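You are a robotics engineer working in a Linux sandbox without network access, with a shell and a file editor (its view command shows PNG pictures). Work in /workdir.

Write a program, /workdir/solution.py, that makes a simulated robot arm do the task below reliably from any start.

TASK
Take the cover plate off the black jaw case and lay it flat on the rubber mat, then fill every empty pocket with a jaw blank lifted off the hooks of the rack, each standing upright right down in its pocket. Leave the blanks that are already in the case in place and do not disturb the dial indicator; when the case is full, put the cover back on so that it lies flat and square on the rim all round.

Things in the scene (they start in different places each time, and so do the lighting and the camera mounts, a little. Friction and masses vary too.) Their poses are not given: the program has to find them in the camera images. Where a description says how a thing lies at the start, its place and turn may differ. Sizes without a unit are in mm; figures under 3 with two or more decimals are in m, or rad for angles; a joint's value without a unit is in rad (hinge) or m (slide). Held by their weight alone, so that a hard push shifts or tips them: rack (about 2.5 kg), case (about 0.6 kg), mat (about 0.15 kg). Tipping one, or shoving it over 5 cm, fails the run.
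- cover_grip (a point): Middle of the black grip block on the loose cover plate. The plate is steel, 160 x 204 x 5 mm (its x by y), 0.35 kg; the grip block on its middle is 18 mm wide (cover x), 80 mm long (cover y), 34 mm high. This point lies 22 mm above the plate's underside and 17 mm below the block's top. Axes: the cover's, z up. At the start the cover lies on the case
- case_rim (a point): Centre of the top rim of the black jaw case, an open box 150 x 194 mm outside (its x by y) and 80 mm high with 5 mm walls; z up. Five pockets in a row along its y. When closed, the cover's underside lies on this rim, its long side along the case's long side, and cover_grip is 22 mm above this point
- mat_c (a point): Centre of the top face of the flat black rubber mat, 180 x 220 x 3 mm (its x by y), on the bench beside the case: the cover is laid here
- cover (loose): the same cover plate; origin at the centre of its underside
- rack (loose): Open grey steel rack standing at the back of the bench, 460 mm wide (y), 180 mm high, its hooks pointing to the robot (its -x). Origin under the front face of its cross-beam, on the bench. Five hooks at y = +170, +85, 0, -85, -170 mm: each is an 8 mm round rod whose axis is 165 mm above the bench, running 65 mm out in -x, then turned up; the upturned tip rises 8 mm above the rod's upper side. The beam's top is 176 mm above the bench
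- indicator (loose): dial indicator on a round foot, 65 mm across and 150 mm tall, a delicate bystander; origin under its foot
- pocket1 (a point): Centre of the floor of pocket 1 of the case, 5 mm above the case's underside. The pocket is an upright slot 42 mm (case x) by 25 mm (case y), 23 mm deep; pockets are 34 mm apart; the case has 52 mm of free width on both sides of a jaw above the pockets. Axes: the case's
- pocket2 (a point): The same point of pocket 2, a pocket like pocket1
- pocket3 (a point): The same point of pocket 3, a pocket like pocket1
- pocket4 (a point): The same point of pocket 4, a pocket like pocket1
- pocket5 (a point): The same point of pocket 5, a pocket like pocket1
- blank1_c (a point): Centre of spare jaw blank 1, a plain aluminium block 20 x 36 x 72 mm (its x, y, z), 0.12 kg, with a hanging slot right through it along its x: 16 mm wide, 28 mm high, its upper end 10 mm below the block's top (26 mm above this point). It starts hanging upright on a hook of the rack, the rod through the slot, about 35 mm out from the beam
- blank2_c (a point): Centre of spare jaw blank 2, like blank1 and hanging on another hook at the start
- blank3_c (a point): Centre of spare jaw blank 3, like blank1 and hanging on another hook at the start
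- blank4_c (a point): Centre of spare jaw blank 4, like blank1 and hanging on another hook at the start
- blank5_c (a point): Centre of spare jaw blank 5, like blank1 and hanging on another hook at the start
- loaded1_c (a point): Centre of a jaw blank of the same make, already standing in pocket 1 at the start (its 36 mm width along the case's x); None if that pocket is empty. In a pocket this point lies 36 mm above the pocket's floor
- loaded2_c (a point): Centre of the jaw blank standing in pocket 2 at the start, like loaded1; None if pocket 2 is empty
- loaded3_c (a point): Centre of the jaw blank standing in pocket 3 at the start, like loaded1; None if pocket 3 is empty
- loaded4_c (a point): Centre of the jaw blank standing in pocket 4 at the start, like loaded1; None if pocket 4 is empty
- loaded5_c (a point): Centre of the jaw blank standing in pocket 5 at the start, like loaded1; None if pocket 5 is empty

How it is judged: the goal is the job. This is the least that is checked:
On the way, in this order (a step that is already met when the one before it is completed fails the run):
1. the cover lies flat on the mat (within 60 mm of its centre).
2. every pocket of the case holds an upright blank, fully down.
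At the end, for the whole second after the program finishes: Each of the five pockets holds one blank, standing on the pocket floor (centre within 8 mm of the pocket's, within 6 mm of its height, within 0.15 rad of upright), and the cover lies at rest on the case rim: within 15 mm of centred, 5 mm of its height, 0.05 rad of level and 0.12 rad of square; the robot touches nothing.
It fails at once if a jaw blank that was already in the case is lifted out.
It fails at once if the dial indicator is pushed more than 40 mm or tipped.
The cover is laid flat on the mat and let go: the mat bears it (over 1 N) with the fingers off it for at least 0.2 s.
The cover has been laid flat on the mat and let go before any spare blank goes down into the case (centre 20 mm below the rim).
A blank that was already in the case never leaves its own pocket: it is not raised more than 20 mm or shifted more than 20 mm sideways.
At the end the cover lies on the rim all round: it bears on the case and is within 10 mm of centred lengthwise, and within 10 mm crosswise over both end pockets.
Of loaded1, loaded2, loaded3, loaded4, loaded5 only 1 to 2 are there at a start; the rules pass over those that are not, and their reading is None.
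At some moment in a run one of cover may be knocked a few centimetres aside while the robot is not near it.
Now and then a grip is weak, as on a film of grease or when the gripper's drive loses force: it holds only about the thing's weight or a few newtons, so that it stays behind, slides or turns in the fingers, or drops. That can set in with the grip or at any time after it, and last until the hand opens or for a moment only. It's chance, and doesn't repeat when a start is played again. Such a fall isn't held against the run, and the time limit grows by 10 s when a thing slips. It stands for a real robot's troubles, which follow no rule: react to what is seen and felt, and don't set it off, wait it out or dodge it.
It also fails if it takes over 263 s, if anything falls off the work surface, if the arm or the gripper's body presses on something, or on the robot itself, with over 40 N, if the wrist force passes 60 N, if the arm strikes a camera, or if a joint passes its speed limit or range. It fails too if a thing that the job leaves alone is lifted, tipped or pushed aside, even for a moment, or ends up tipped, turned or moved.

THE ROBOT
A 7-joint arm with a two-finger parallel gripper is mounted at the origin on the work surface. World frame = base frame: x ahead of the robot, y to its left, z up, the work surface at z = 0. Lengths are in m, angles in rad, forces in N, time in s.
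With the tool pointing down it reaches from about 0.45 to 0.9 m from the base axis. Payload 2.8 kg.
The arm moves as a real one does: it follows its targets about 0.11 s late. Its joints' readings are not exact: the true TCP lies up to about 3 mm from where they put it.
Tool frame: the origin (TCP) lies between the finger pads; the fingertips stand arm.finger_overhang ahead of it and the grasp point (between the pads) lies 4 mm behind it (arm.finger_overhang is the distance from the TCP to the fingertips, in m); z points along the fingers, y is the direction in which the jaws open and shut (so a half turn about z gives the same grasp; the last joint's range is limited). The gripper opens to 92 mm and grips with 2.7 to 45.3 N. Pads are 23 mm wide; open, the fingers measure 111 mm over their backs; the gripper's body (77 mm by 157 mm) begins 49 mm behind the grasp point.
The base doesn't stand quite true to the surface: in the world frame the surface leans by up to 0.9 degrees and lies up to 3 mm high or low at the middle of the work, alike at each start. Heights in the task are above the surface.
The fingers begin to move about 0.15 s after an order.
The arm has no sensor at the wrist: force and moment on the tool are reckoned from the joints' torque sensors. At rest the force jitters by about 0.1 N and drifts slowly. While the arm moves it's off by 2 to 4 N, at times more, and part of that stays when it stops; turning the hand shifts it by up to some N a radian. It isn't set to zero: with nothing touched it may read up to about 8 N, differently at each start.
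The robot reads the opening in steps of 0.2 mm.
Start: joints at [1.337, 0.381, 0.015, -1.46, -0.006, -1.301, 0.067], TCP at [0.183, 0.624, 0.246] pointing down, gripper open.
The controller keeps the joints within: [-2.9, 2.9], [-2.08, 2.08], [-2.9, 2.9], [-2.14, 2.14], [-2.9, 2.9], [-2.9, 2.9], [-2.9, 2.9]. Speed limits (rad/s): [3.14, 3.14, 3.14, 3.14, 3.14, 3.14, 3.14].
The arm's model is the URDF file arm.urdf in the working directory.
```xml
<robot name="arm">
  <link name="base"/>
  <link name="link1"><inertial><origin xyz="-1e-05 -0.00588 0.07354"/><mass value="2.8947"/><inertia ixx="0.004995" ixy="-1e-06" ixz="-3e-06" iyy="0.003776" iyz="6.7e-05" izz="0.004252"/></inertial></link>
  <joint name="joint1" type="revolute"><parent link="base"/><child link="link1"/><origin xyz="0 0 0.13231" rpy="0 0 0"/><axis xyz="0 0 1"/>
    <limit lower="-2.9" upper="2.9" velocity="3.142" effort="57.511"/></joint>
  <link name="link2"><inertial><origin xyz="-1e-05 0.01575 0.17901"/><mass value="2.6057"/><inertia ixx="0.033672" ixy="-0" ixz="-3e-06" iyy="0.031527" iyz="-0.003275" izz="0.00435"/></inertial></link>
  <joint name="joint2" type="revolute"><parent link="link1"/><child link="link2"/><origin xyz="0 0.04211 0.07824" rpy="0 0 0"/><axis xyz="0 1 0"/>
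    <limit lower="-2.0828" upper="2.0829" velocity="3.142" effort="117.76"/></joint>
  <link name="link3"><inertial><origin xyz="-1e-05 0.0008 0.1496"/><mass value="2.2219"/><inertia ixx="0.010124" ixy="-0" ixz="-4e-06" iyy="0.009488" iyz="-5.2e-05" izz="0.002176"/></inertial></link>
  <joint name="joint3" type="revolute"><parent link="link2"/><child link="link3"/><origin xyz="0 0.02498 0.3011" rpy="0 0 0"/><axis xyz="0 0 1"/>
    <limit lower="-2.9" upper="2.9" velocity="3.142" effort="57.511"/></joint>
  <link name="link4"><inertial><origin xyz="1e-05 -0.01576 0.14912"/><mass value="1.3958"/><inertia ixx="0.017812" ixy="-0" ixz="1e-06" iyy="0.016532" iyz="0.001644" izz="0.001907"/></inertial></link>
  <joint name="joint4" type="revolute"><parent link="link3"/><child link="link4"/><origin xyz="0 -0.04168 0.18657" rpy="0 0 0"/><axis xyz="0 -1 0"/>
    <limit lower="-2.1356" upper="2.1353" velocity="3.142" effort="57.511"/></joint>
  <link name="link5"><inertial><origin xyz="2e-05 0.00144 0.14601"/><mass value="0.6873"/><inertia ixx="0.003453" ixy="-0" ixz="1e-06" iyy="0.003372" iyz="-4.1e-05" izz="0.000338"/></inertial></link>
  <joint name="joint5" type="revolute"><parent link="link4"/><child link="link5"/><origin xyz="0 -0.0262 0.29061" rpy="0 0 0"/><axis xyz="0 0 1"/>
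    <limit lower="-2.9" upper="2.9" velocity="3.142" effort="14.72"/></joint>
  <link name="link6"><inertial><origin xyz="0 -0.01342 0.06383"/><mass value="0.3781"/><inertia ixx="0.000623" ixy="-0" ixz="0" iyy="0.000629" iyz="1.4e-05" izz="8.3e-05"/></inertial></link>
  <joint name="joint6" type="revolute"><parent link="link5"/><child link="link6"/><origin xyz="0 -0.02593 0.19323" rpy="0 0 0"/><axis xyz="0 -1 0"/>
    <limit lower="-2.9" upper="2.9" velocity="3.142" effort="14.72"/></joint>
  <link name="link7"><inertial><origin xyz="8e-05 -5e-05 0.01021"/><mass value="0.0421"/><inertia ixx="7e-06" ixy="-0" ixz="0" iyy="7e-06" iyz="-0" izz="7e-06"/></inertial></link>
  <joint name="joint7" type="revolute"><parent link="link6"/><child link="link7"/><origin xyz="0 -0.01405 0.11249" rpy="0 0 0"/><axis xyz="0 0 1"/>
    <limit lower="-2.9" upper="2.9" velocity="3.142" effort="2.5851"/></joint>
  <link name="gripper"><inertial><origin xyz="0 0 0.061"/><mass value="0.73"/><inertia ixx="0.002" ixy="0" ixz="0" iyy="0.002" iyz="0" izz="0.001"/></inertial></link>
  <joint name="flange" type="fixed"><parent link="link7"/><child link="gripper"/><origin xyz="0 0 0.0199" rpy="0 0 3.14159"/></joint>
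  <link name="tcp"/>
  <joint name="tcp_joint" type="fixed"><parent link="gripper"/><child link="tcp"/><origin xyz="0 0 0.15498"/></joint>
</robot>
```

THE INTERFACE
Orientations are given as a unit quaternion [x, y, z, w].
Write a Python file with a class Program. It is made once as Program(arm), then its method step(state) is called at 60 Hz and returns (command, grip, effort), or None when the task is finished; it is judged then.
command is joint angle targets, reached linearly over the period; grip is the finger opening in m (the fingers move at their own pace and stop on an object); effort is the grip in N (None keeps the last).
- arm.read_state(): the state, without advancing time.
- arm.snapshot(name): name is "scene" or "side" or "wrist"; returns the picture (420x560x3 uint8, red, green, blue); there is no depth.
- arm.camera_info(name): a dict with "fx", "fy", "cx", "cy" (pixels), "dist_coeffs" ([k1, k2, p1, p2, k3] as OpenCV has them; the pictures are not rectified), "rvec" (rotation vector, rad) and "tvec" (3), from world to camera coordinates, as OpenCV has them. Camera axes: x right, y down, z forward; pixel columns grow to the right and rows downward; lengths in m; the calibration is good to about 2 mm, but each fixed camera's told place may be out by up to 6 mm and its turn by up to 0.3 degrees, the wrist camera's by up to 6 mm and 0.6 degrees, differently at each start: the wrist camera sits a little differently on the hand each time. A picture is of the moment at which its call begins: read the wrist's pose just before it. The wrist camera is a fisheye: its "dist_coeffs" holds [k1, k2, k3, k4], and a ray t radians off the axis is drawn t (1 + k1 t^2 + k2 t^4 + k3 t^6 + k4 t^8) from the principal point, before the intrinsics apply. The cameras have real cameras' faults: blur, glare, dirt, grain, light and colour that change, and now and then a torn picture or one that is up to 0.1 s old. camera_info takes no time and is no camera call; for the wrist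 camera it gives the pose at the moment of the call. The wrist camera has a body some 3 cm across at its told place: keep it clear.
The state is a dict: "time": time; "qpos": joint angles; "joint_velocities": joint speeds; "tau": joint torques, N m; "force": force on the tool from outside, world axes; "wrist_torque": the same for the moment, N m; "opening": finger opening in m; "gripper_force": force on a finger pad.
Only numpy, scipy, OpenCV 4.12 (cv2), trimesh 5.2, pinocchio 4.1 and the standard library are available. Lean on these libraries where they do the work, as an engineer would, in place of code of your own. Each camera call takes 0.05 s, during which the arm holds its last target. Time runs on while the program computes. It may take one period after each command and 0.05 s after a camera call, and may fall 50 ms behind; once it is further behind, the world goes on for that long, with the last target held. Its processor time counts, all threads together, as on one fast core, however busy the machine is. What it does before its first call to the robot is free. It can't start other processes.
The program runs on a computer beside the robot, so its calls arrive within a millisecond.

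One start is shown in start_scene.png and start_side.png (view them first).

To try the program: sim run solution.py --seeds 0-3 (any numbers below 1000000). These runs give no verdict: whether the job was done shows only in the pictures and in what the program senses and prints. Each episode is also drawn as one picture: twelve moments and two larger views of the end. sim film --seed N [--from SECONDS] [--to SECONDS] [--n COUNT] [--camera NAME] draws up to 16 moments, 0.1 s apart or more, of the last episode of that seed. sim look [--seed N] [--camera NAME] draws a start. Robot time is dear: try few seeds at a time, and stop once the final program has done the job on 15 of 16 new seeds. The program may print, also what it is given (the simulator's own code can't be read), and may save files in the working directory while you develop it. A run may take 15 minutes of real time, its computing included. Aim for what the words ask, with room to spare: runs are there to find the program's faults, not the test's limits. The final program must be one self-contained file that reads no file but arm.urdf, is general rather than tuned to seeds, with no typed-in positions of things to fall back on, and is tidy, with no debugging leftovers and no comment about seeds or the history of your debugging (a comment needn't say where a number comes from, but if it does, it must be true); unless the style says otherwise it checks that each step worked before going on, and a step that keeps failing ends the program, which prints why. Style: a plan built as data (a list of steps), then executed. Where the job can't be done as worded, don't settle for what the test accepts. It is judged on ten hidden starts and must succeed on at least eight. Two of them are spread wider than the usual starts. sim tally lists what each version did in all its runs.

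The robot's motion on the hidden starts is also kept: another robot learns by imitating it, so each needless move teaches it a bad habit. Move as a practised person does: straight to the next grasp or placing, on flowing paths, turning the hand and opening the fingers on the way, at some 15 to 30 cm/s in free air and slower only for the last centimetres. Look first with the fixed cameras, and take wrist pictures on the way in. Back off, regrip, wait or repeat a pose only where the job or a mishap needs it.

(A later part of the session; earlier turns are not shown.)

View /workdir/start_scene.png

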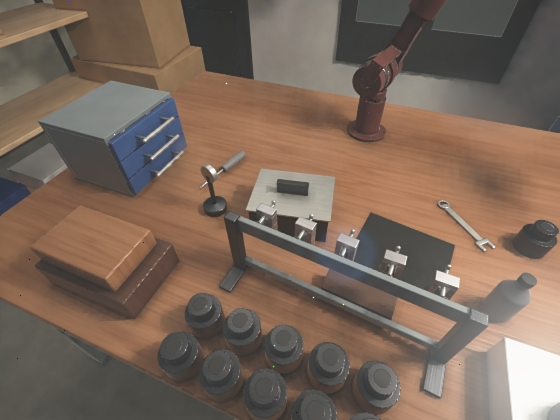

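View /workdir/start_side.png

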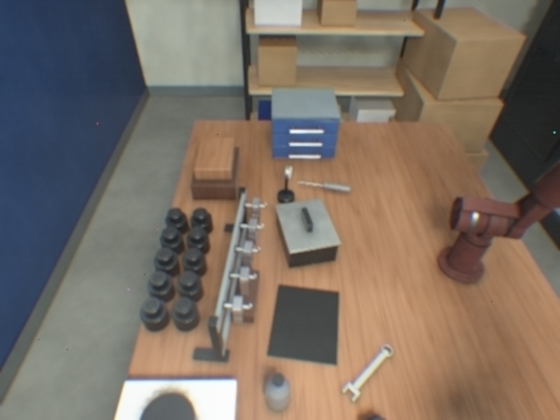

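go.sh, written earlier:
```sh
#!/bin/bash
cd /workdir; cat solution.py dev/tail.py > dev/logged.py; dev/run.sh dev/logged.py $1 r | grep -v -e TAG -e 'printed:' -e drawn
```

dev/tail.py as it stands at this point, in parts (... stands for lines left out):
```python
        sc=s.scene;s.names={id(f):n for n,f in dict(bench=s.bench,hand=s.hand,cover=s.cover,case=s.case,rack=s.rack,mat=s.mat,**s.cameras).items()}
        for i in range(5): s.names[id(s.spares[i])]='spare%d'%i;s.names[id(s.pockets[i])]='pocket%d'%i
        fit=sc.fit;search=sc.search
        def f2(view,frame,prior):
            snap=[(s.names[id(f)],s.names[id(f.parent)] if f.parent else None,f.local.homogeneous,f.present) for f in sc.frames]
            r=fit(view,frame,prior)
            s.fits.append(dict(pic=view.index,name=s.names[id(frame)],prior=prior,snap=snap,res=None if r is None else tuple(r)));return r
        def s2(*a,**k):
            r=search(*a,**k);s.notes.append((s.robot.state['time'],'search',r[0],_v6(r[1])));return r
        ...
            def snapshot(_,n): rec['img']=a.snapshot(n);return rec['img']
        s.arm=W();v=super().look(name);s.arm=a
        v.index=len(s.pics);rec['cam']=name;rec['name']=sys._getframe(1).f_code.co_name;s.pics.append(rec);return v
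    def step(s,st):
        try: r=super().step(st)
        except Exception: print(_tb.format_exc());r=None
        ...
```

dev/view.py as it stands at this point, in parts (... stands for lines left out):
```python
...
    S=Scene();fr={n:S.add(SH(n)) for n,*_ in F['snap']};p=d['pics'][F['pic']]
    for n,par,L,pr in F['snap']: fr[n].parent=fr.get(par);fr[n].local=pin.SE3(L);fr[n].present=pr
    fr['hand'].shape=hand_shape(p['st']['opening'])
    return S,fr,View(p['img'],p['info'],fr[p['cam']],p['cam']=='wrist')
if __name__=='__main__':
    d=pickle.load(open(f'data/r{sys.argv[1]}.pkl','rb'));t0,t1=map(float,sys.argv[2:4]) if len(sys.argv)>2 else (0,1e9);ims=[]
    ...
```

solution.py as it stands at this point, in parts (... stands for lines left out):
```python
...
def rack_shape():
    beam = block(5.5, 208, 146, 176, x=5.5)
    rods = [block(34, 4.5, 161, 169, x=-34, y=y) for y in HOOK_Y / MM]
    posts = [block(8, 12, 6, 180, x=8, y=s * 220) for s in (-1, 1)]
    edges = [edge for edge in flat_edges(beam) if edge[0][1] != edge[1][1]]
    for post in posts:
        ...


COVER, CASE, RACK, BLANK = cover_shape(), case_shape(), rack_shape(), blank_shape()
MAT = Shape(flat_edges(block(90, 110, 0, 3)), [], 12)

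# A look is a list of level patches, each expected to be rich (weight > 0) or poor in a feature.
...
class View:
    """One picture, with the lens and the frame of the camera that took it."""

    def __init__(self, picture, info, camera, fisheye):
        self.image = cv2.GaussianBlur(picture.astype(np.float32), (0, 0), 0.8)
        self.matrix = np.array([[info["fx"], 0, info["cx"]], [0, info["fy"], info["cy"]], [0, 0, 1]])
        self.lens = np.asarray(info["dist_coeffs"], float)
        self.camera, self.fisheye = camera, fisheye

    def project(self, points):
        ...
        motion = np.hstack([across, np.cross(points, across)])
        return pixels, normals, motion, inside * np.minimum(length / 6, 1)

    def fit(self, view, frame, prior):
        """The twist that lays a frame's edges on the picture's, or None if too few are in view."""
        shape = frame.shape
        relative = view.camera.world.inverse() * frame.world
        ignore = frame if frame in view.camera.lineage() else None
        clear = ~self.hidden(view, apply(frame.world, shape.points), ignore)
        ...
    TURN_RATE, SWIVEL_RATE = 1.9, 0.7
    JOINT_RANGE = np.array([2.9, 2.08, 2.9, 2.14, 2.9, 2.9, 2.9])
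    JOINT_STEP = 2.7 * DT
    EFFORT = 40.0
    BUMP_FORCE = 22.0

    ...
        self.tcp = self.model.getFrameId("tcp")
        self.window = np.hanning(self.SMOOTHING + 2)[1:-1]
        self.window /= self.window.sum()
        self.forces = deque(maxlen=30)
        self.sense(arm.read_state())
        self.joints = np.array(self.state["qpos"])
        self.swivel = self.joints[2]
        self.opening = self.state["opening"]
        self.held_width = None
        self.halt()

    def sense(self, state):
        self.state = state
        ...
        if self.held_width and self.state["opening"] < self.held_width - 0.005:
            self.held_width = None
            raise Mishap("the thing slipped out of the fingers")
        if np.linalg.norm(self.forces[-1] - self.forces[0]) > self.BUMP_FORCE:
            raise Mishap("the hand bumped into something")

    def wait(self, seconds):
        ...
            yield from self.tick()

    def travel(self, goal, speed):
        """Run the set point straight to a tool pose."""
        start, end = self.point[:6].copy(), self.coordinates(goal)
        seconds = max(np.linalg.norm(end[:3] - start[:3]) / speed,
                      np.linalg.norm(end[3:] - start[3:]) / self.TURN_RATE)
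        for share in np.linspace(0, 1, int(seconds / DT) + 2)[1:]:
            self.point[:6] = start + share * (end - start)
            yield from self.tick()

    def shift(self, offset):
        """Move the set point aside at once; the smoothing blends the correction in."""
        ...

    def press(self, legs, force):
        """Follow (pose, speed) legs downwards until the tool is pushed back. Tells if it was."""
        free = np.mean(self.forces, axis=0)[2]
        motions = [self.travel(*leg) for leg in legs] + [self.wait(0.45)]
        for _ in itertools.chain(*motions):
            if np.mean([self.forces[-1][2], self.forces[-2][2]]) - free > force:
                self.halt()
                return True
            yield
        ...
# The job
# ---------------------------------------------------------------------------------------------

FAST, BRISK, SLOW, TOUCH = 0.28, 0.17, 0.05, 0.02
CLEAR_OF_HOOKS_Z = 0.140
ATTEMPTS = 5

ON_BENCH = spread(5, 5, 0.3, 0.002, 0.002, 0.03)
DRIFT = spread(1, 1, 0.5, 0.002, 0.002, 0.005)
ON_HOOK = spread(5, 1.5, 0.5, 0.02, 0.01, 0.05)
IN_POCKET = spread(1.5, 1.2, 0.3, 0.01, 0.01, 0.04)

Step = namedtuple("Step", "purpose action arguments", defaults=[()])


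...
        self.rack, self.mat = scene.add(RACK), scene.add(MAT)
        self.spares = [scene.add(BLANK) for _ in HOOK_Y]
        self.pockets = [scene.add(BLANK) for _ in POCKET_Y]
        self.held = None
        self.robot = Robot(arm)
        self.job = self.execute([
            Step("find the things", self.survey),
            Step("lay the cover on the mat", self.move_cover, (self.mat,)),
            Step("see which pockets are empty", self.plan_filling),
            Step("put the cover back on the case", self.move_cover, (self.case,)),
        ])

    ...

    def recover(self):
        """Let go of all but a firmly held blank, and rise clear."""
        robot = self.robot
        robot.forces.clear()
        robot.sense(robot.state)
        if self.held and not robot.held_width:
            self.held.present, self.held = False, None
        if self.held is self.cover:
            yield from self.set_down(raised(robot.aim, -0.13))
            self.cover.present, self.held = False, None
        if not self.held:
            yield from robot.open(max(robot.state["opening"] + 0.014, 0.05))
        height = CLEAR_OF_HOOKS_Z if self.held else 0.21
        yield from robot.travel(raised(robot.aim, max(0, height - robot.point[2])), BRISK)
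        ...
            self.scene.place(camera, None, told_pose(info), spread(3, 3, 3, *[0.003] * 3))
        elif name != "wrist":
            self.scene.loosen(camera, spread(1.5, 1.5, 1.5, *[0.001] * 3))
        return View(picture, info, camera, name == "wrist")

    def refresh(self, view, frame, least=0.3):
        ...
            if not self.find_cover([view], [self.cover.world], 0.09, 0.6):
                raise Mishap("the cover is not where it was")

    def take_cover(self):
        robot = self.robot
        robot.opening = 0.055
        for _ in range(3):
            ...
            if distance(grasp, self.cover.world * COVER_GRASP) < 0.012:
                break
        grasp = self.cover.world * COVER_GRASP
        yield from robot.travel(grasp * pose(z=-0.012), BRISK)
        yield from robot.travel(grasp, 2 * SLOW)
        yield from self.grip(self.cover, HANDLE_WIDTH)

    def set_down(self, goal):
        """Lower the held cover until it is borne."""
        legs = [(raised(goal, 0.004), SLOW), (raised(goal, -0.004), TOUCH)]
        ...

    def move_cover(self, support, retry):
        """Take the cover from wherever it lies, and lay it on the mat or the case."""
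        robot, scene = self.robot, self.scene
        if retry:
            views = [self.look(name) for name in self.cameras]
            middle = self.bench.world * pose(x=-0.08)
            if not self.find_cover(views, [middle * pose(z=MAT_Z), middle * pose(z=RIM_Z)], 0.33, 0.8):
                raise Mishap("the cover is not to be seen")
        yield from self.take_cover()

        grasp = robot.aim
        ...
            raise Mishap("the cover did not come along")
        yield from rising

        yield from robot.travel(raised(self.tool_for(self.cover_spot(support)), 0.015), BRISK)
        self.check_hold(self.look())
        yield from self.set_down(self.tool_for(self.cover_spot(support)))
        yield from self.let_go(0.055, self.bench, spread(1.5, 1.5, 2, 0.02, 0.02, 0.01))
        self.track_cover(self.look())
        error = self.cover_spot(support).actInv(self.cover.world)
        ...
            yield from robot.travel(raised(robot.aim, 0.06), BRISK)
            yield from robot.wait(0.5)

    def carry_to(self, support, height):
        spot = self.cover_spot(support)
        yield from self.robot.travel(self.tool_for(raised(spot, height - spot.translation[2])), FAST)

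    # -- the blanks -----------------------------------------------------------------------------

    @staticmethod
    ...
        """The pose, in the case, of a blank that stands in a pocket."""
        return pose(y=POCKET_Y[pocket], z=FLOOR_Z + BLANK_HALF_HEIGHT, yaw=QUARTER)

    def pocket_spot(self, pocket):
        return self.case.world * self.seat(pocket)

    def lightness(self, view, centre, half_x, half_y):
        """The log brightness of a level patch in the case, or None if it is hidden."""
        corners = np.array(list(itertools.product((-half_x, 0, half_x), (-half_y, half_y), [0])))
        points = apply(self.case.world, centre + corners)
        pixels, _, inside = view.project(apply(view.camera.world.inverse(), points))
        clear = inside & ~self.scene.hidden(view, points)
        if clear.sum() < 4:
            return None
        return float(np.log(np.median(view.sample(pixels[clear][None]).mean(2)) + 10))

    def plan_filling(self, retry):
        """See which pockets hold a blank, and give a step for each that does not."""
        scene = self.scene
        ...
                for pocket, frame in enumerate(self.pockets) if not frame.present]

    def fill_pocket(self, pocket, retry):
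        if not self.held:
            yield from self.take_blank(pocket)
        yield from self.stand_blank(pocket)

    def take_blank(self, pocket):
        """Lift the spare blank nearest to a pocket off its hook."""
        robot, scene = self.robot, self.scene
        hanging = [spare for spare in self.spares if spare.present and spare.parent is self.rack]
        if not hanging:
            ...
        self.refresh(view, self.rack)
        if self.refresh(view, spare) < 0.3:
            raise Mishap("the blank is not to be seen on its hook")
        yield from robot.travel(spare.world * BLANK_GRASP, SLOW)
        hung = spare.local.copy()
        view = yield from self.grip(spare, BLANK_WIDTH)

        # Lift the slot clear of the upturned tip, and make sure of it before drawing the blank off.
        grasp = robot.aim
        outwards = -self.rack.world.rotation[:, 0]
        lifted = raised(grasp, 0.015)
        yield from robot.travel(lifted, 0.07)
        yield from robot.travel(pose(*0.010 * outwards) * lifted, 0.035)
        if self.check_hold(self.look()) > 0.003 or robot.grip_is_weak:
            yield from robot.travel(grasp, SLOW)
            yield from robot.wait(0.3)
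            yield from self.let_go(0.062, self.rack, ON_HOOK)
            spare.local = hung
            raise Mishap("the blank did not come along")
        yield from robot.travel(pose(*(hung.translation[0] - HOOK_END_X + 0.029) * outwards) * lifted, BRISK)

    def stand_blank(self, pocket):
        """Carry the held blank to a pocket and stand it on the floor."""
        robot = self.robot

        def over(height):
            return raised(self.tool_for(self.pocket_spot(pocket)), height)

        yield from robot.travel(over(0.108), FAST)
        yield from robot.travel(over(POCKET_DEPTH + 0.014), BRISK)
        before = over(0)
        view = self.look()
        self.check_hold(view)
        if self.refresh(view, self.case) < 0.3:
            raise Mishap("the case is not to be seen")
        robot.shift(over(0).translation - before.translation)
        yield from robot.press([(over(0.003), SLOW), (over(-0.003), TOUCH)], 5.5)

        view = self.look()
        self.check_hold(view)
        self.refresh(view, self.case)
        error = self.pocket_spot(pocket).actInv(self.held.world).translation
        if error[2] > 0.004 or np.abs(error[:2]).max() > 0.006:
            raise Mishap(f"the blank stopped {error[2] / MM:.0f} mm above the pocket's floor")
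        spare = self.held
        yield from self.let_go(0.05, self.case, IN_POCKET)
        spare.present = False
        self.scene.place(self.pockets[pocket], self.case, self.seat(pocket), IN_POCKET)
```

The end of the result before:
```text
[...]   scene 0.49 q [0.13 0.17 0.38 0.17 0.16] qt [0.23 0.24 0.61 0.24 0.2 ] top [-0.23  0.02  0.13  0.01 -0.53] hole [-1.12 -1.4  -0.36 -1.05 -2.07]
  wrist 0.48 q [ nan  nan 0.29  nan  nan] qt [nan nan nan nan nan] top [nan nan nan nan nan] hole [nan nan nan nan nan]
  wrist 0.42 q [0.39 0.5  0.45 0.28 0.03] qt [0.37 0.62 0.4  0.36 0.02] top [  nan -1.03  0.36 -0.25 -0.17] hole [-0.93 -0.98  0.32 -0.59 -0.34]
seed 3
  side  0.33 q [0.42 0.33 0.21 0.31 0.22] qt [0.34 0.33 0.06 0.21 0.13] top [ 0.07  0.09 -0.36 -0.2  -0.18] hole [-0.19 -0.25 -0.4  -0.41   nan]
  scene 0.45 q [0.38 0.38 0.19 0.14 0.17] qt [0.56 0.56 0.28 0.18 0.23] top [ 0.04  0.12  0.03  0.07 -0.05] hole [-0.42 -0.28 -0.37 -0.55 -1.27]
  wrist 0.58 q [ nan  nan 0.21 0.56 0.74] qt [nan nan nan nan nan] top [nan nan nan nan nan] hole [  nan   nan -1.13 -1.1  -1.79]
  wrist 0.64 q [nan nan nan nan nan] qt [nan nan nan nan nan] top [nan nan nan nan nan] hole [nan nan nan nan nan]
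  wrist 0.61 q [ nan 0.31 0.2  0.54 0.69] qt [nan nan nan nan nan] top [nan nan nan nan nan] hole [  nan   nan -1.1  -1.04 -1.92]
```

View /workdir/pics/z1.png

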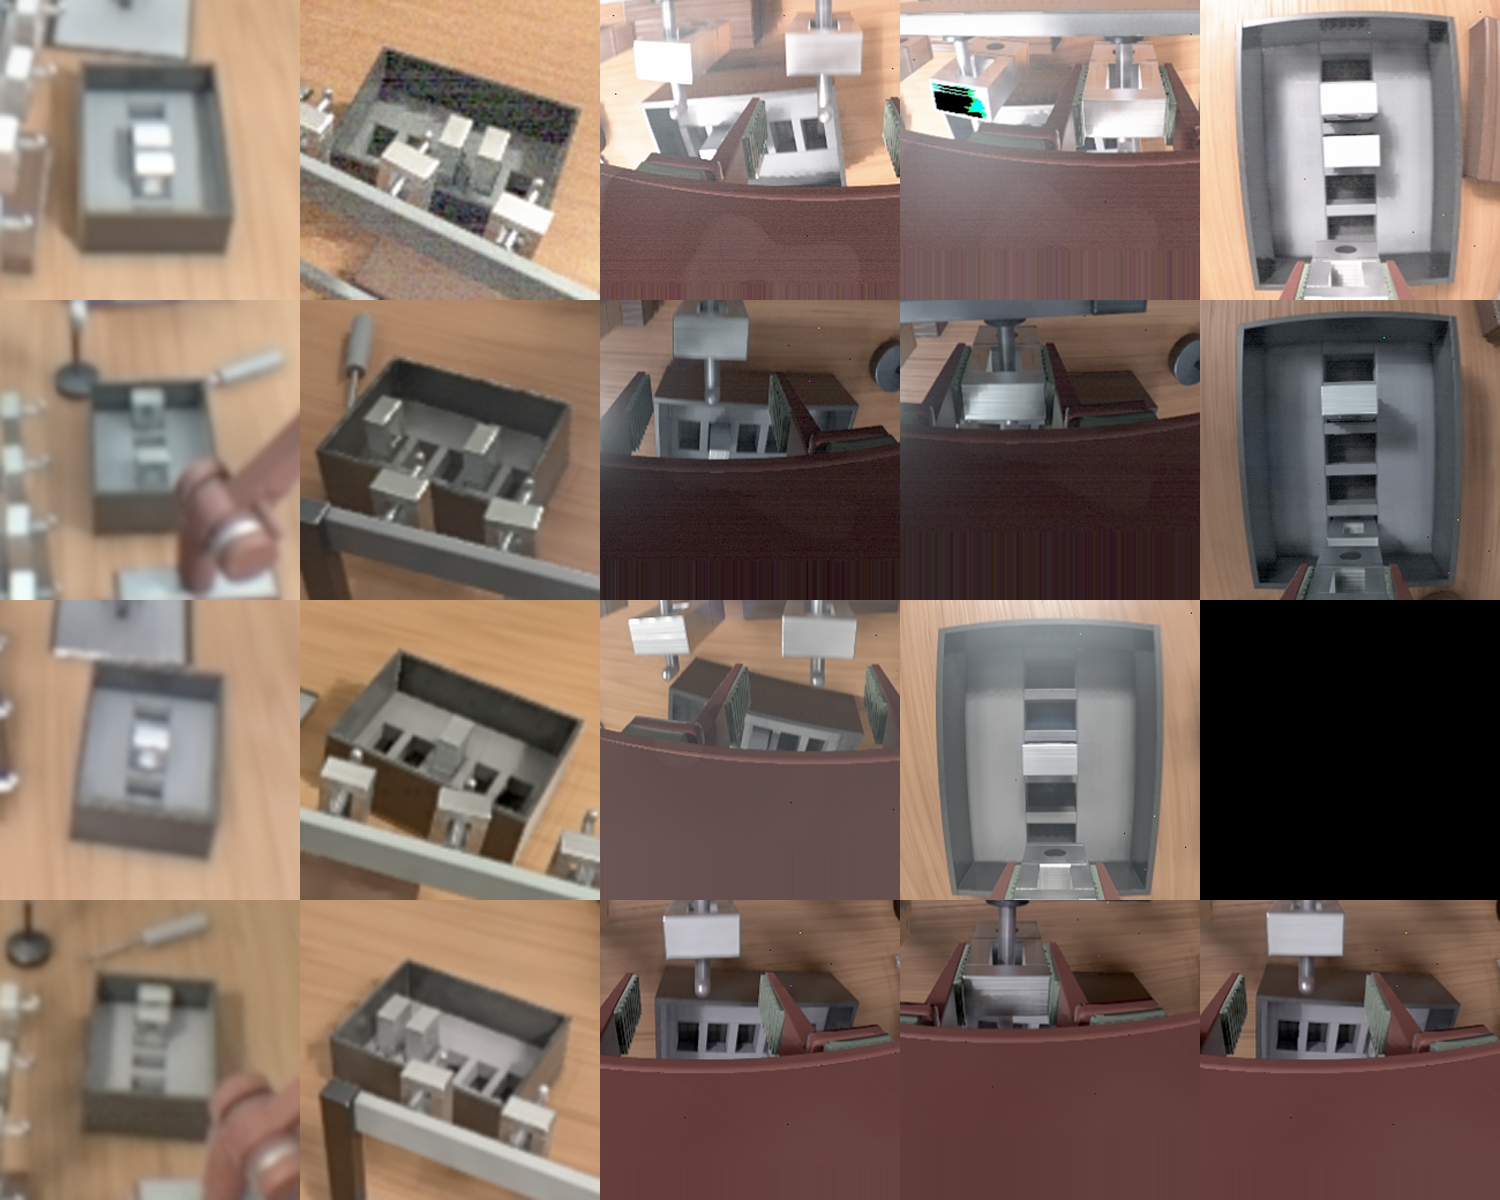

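```bash
cd /workdir; python3 - <<'E'
s=open('solution.py').read()
def rep(a,b,n=1):
    global s
    assert s.count(a)>=1,a
    s=s.replace(a,b)
def between(a,b,new):
    global s
    i=s.index(a);j=s.index(b,i) if b else len(s);s=s[:i]+new+s[j:]
rep("block(8, 12, 6, 180, x=8, y=s * 220)","block(10, 12, 6, 180, x=10.5, y=s * 220)")
rep("MAT = Shape(","BLANK_TOP = Shape(flat_edges(block(10, 18, -36, 36)), [], 4)\nMAT = Shape(")
rep('''    def fit(self, view, frame, prior):
        """The twist that lays a frame's edges on the picture's, or None if too few are in view."""
        shape = frame.shape
''','''    def fit(self, view, frame, prior, shape=None):
        """The twist that lays a frame's edges on the picture's, or None if too few are in view."""
        shape = shape or frame.shape
''')
rep('''    def __init__(self, picture, info, camera, fisheye):''','''    def __init__(self, name, picture, info, camera):''')
rep("self.camera, self.fisheye = camera, fisheye",'self.name, self.camera, self.fisheye = name, camera, name == "wrist"')
rep('View(picture, info, camera, name == "wrist")','View(name, picture, info, camera)')
rep("deque(maxlen=30)","deque(maxlen=90)")
rep('''        if np.linalg.norm(self.forces[-1] - self.forces[0]) > self.BUMP_FORCE:
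            raise''','''        push = np.linalg.norm(self.forces - np.median(self.forces, axis=0), axis=1)[-4:]
        if push[-1] > max(self.BUMP_FORCE, push[0] + 3):
            raise''')
rep('''            self.point[:6] = start + share * (end - start)
''','''            self.point[:6] = start + share * (end - start)
            self.point[:2] *= max(1, nearest / np.linalg.norm(self.point[:2]))
''')
rep('''        for share in np.linspace''','''        nearest = min(self.NEAR_REACH, np.linalg.norm(start[:2]), np.linalg.norm(end[:2]))
        for share in np.linspace''')
rep('"""Run the set point straight to a tool pose."""','"""Run the set point straight to a tool pose, bending only to stay within reach."""')
rep("    EFFORT = 40.0","    NEAR_REACH = 0.41\n    EFFORT = 40.0")
between("        free = np.mean(self.forces, axis=0)[2]","                self.halt()\n                return True",'''        free = np.median(self.forces, axis=0)[2]
        motions = [self.travel(*leg) for leg in legs] + [self.wait(0.45)]
        for _ in itertools.chain(*motions):
            speed = np.linalg.norm(self.jacobian(self.joints)[:3] @ self.state["joint_velocities"])
            if (self.forces[-1][2] + self.forces[-2][2]) / 2 - free > force + 30 * speed:
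''')
rep("FAST, BRISK, SLOW, TOUCH = 0.28, 0.17, 0.05, 0.02","FAST, BRISK, SLOW, TOUCH = 0.28, 0.17, 0.055, 0.018")
rep('''Step = namedtuple''','''# How much a blank top's outline and its lightness count, by camera, towards a pocket being full.
Cue = namedtuple("Cue", "outline even_outline lightness")
POCKET_CUES = {"scene": Cue(5, 0.4, 1), "side": Cue(2, 0.26, 2), "wrist": Cue(0, 0, 3)}
CERTAIN = 20

Step = namedtuple''')
rep("        self.held = None\n        self.robot =","        self.fullness = np.zeros(len(POCKET_Y))\n        self.held = None\n        self.robot =")
rep('''        robot.forces.clear()
        robot.sense(robot.state)
''','')
rep('''            yield from self.set_down(raised(robot.aim, -0.13))
''','''            yield from self.set_down(raised(robot.aim, 0.019 - robot.point[2]))
''')
rep('''        if not self.held:
            yield from robot.open(max(robot.state["opening"] + 0.014, 0.05))''','''        if not self.held:
            yield from robot.open(max(robot.opening, 0.05))''')
between("        yield from robot.travel(grasp * pose(z=-0.012), BRISK)","    def set_down",'''        yield from robot.travel(grasp * pose(z=-0.012), BRISK)

''')
rep("    def take_cover(self):\n",'    def reach_for_cover(self):\n        """Come down over the cover\'s grip block, looking on the way in."""\n')
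between("        yield from self.take_cover()","        yield from robot.travel(raised(self.tool_for(self.cover_spot(support)), 0.015)",'''        yield from self.reach_for_cover()
        for _ in range(REGRIPS):
            yield from robot.travel(self.cover.world * COVER_GRASP, 2 * SLOW)
            yield from self.grip(self.cover, HANDLE_WIDTH)
            grasp, carrying = robot.aim, self.carry_cover(support)
            yield from itertools.islice(carrying, round(0.37 / DT))
            if self.check_hold(self.look()) < 0.004 and not robot.grip_is_weak:
                break
            print(f"{robot.state['time']:.1f} s: the grip on the cover is weak, gripping again")
            robot.halt()
            yield from self.set_down(grasp)
            yield from self.let_go(0.055, self.bench, SET_DOWN)
            self.track_cover(self.look())
        else:
            raise Mishap("the cover does not come along")
        yield from carrying

''')
rep("self.let_go(0.055, self.bench, spread(1.5, 1.5, 2, 0.02, 0.02, 0.01))","self.let_go(0.055, self.bench, SET_DOWN)")
rep("IN_POCKET = ","SET_DOWN = spread(1.5, 1.5, 3, 0.02, 0.02, 0.01)\nIN_POCKET = ")
rep("ATTEMPTS = 5","ATTEMPTS, REGRIPS = 5, 3")
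rep("        robot, scene = self.robot, self.scene\n        if retry:","        robot = self.robot\n        if retry:")
between("    def carry_to(","    # -- the blanks",'''    def carry_cover(self, support):
        """Lift the held cover clear of the case and bring it over the support."""
        robot = self.robot
        height = self.cover_spot(self.case).translation[2] + 0.035
        yield from robot.travel(raised(robot.aim, max(0.03, height - self.cover.world.translation[2])), BRISK)
        spot = self.cover_spot(support)
        yield from robot.travel(self.tool_for(raised(spot, height - spot.translation[2])), FAST)

''')
between("    def pocket_spot","    def lightness",'''    def pocket_spot(self, pocket):
        """The pose in which to insert a blank: leaning a little if the hand would graze a hook."""
        upright = self.case.world * self.seat(pocket)
        tips = np.array([[HOOK_END_X + 0.004, y, 0.17] for y in HOOK_Y])
        tips = apply((upright * BLANK_GRASP).actInv(self.rack.world), tips)[:, :2]
        gap = np.linalg.norm(np.maximum(np.abs(tips) - BODY_HALF_SIZE, 0), axis=1).min() - 0.004
        lean = np.clip((0.008 - gap) / 0.1, 0, 0.13)
        pivot = pose(z=POCKET_DEPTH / 2 - BLANK_HALF_HEIGHT)
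        return upright * pivot * pose(roll=-lean) * pivot.inverse()

''')
between("    def plan_filling","    def take_blank",'''    def note_pocket(self, pocket, evidence):
        self.fullness[pocket] += evidence
        self.pockets[pocket].present = self.fullness[pocket] > 0

    def weigh_pockets(self, view):
        """Add what a view tells of each pocket: a blank's top is outlined, and lighter than the nest."""
        cue = POCKET_CUES[view.name]
        for frame in self.pockets:
            frame.present = False
        nest = [self.lightness(view, (x, y, FLOOR_Z + POCKET_DEPTH + MM), 0.005, 0.01)
                for x in (-0.036, 0.036) for y in POCKET_Y]
        nest = [value for value in nest if value is not None]
        evidence = np.zeros(len(POCKET_Y))
        for pocket, frame in enumerate(self.pockets):
            top = self.lightness(view, (0, POCKET_Y[pocket], FLOOR_Z + 2 * BLANK_HALF_HEIGHT), 0.011, 0.004)
            if top is not None and nest:
                evidence[pocket] += cue.lightness * np.clip(top - np.median(nest), -0.4, 0.4)
            fit = self.scene.fit(view, frame, IN_POCKET, BLANK_TOP) if cue.outline else None
            if fit:
                evidence[pocket] += cue.outline * (fit.quality - cue.even_outline)
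        for pocket, amount in enumerate(evidence):
            self.note_pocket(pocket, amount)

    def inspect_case(self, retry):
        """Find the open case with the fixed cameras, and see which pockets hold a blank."""
        scene = self.scene
        views = [self.look("scene"), self.look("side")]
        scene.loosen(self.case, ON_BENCH)
        if max([scene.observe(view, self.case) for view in views]) < 0.3:
            raise Mishap("the open case is not to be seen")
        for pocket, frame in enumerate(self.pockets):
            scene.place(frame, self.case, self.seat(pocket), IN_POCKET)
        for view in views:
            self.weigh_pockets(view)
        scene.loosen(self.case, spread(2.5, 2.5, 0, 0, 0, 0.01))
        return (yield from self.plan_filling(retry))

    def plan_filling(self, retry):
        """Give a step for each empty pocket, and then this check again."""
        steps = [Step(f"fill pocket {pocket + 1}", self.fill_pocket, (pocket,))
                 for pocket in np.flatnonzero(self.fullness <= 0)]
        yield from ()
        if steps:
            return steps + [Step("check that the case is full", self.plan_filling)]
        if self.held:
            raise Mishap("a blank is left over in the hand")

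    def fill_pocket(self, pocket, retry):
        if self.fullness[pocket] > 0:
            return
        if not self.held:
            yield from self.take_blank(pocket)
        yield from self.stand_blank(pocket)

''')
rep('self.plan_filling),\n            Step("put','self.inspect_case),\n            Step("put')
between("        yield from robot.travel(spare.world * BLANK_GRASP, SLOW)\n        hung",None,'''
        # Lift the slot clear of the upturned tip, and make sure of it before drawing the blank off.
        outwards = -self.rack.world.rotation[:, 0]
        for _ in range(REGRIPS):
            yield from robot.travel(spare.world * BLANK_GRASP, SLOW)
            hung, grasp = spare.local.copy(), robot.aim
            yield from self.grip(spare, BLANK_WIDTH)
            lifted = raised(grasp, 0.015)
            yield from robot.travel(lifted, 0.07)
            yield from robot.travel(pose(*0.010 * outwards) * lifted, 0.035)
            if self.check_hold(self.look()) < 0.003 and not robot.grip_is_weak:
                break
            print(f"{robot.state['time']:.1f} s: the grip on the blank is weak, gripping again")
            robot.halt()
            yield from robot.press([(grasp, SLOW)], 5)
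            yield from self.let_go(0.062, self.rack, ON_HOOK)
            scene.place(spare, self.rack, hung, ON_HOOK)
            scene.observe(self.look(), spare)
        else:
            raise Mishap("the blank does not come along")
        yield from robot.travel(pose(*(hung.translation[0] - HOOK_END_X + 0.029) * outwards) * lifted, BRISK)

    def stand_blank(self, pocket):
        """Carry the held blank to a pocket and stand it on the floor."""
        robot = self.robot

        def over(height):
            return raised(self.tool_for(self.pocket_spot(pocket)), height)

        yield from robot.travel(over(0.108), FAST)
        yield from robot.travel(over(POCKET_DEPTH + 0.018), BRISK)
        before = over(0)
        view = self.look()
        self.check_hold(view)
        if self.refresh(view, self.case) < 0.3:
            raise Mishap("the case is not to be seen")
        self.weigh_pockets(view)
        robot.shift(over(0).translation - before.translation)
        yield from robot.press([(over(0.005), SLOW), (over(-0.002), TOUCH)], 5)

        view = self.look()
        self.check_hold(view)
        self.refresh(view, self.case)
        error = self.pocket_spot(pocket).actInv(self.held.world).translation
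        if abs(error[2] - 2 * BLANK_HALF_HEIGHT) < 0.008:
            self.note_pocket(pocket, CERTAIN)
            raise Mishap("the pocket already holds a blank")
        if error[2] > 0.005 or np.abs(error[:2]).max() > 0.006:
            raise Mishap(f"the blank stopped {error[2] / MM:.0f} mm above the pocket's floor")
        spare = self.held
        yield from self.let_go(0.05, self.case, IN_POCKET)
        spare.present = False
        self.note_pocket(pocket, CERTAIN)
''')
open('solution.py','w').write(s)
s=open('dev/tail.py').read()
s=s.replace("def f2(view,frame,prior):","def f2(view,frame,prior,shape=None):").replace("r=fit(view,frame,prior)\n","r=fit(view,frame,prior,shape)\n            if shape: return r\n")
s=s.replace("    def step(s,st):","    def weigh_pockets(s,v):\n        b=s.fullness.copy();super().weigh_pockets(v);s.notes.append((s.robot.state['time'],'pockets',v.name,np.round(s.fullness-b,2).tolist()))\n    def step(s,st):")
open('dev/tail.py','w').write(s)
s=open('dev/view.py').read()
s=s.replace("View(p['img'],p['info'],fr[p['cam']],p['cam']=='wrist')","View(p['cam'],p['img'],p['info'],fr[p['cam']])")
open('dev/view.py','w').write(s)
E
python3 -c "
from solution import *
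T=pose(yaw=QUARTER)*pose(roll=-0.1);print(T.rotation[:,2])"
time dev/go.sh 1-8
```

```text
[-9.98334166e-02  2.21674716e-17  9.95004165e-01]
seed 1: ran (36.89 s, 0.17 s of it while the program computed)
  peaks (forces smoothed over 0.04 s; joint_speed as a share of its limit): {'wrist_N': 7.29, 'joint_speed': 0.73}
    11.0 s: the grip on the blank is weak, gripping again
    Done: the case is full and closed.
seed 2: ran (44.87 s, 0.38 s of it while the program computed)
  peaks (forces smoothed over 0.04 s; joint_speed as a share of its limit): {'wrist_N': 34.02, 'joint_speed': 0.63}
    34.4 s: the grip on the cover is weak, gripping again
    36.1 s, trying to put the cover back on the case: the hand bumped into something
    36.1 s, trying to put the cover back on the case: the hand bumped into something
    36.1 s, trying to put the cover back on the case: the hand bumped into something
    36.1 s, trying to put the cover back on the case: the hand bumped into something
    Done: the case is full and closed.
seed 3: ran (39.56 s, 0.38 s of it while the program computed)
  peaks (forces smoothed over 0.04 s; joint_speed as a share of its limit): {'wrist_N': 23.66, 'joint_speed': 0.7}
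    5.5 s: the grip on the cover is weak, gripping again
    7.2 s, trying to lay the cover on the mat: the hand bumped into something
    7.2 s, trying to lay the cover on the mat: the hand bumped into something
    Done: the case is full and closed.
seed 4: ran (37.82 s, 0.2 s of it while the program computed)
  peaks (forces smoothed over 0.04 s; joint_speed as a share of its limit): {'wrist_N': 12.56, 'joint_speed': 0.72}
    9.2 s: the grip on the blank is weak, gripping again
    17.3 s: the grip on the blank is weak, gripping again
    Done: the case is full and closed.
seed 5: ran (45.37 s, 0.3 s of it while the program computed)
  peaks (forces smoothed over 0.04 s; joint_speed as a share of its limit): {'wrist_N': 7.34, 'joint_speed': 0.71}
    6.5 s, trying to lay the cover on the mat: the cover does not lie flat and square
    35.7 s, trying to put the cover back on the case: the fingers closed to 0 mm, not 18
    Done: the case is full and closed.
seed 6: ran (42.11 s, 0.23 s of it while the program computed)
  peaks (forces smoothed over 0.04 s; joint_speed as a share of its limit): {'wrist_N': 5.77, 'joint_speed': 0.86}
    Done: the case is full and closed.
seed 7: ran (41.75 s, 0.15 s of it while the program computed)
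  peaks (forces smoothed over 0.04 s; joint_speed as a share of its limit): {'wrist_N': 11.65, 'joint_speed': 0.72}
    Done: the case is full and closed.
seed 8: ran (34.3 s, 0.12 s of it while the program computed)
  peaks (forces smoothed over 0.04 s; joint_speed as a share of its limit): {'wrist_N': 11.58, 'joint_speed': 0.74}
    Done: the case is full and closed.
8 run

real	5m4.775s
user	0m0.101s
sys	0m0.047s
```

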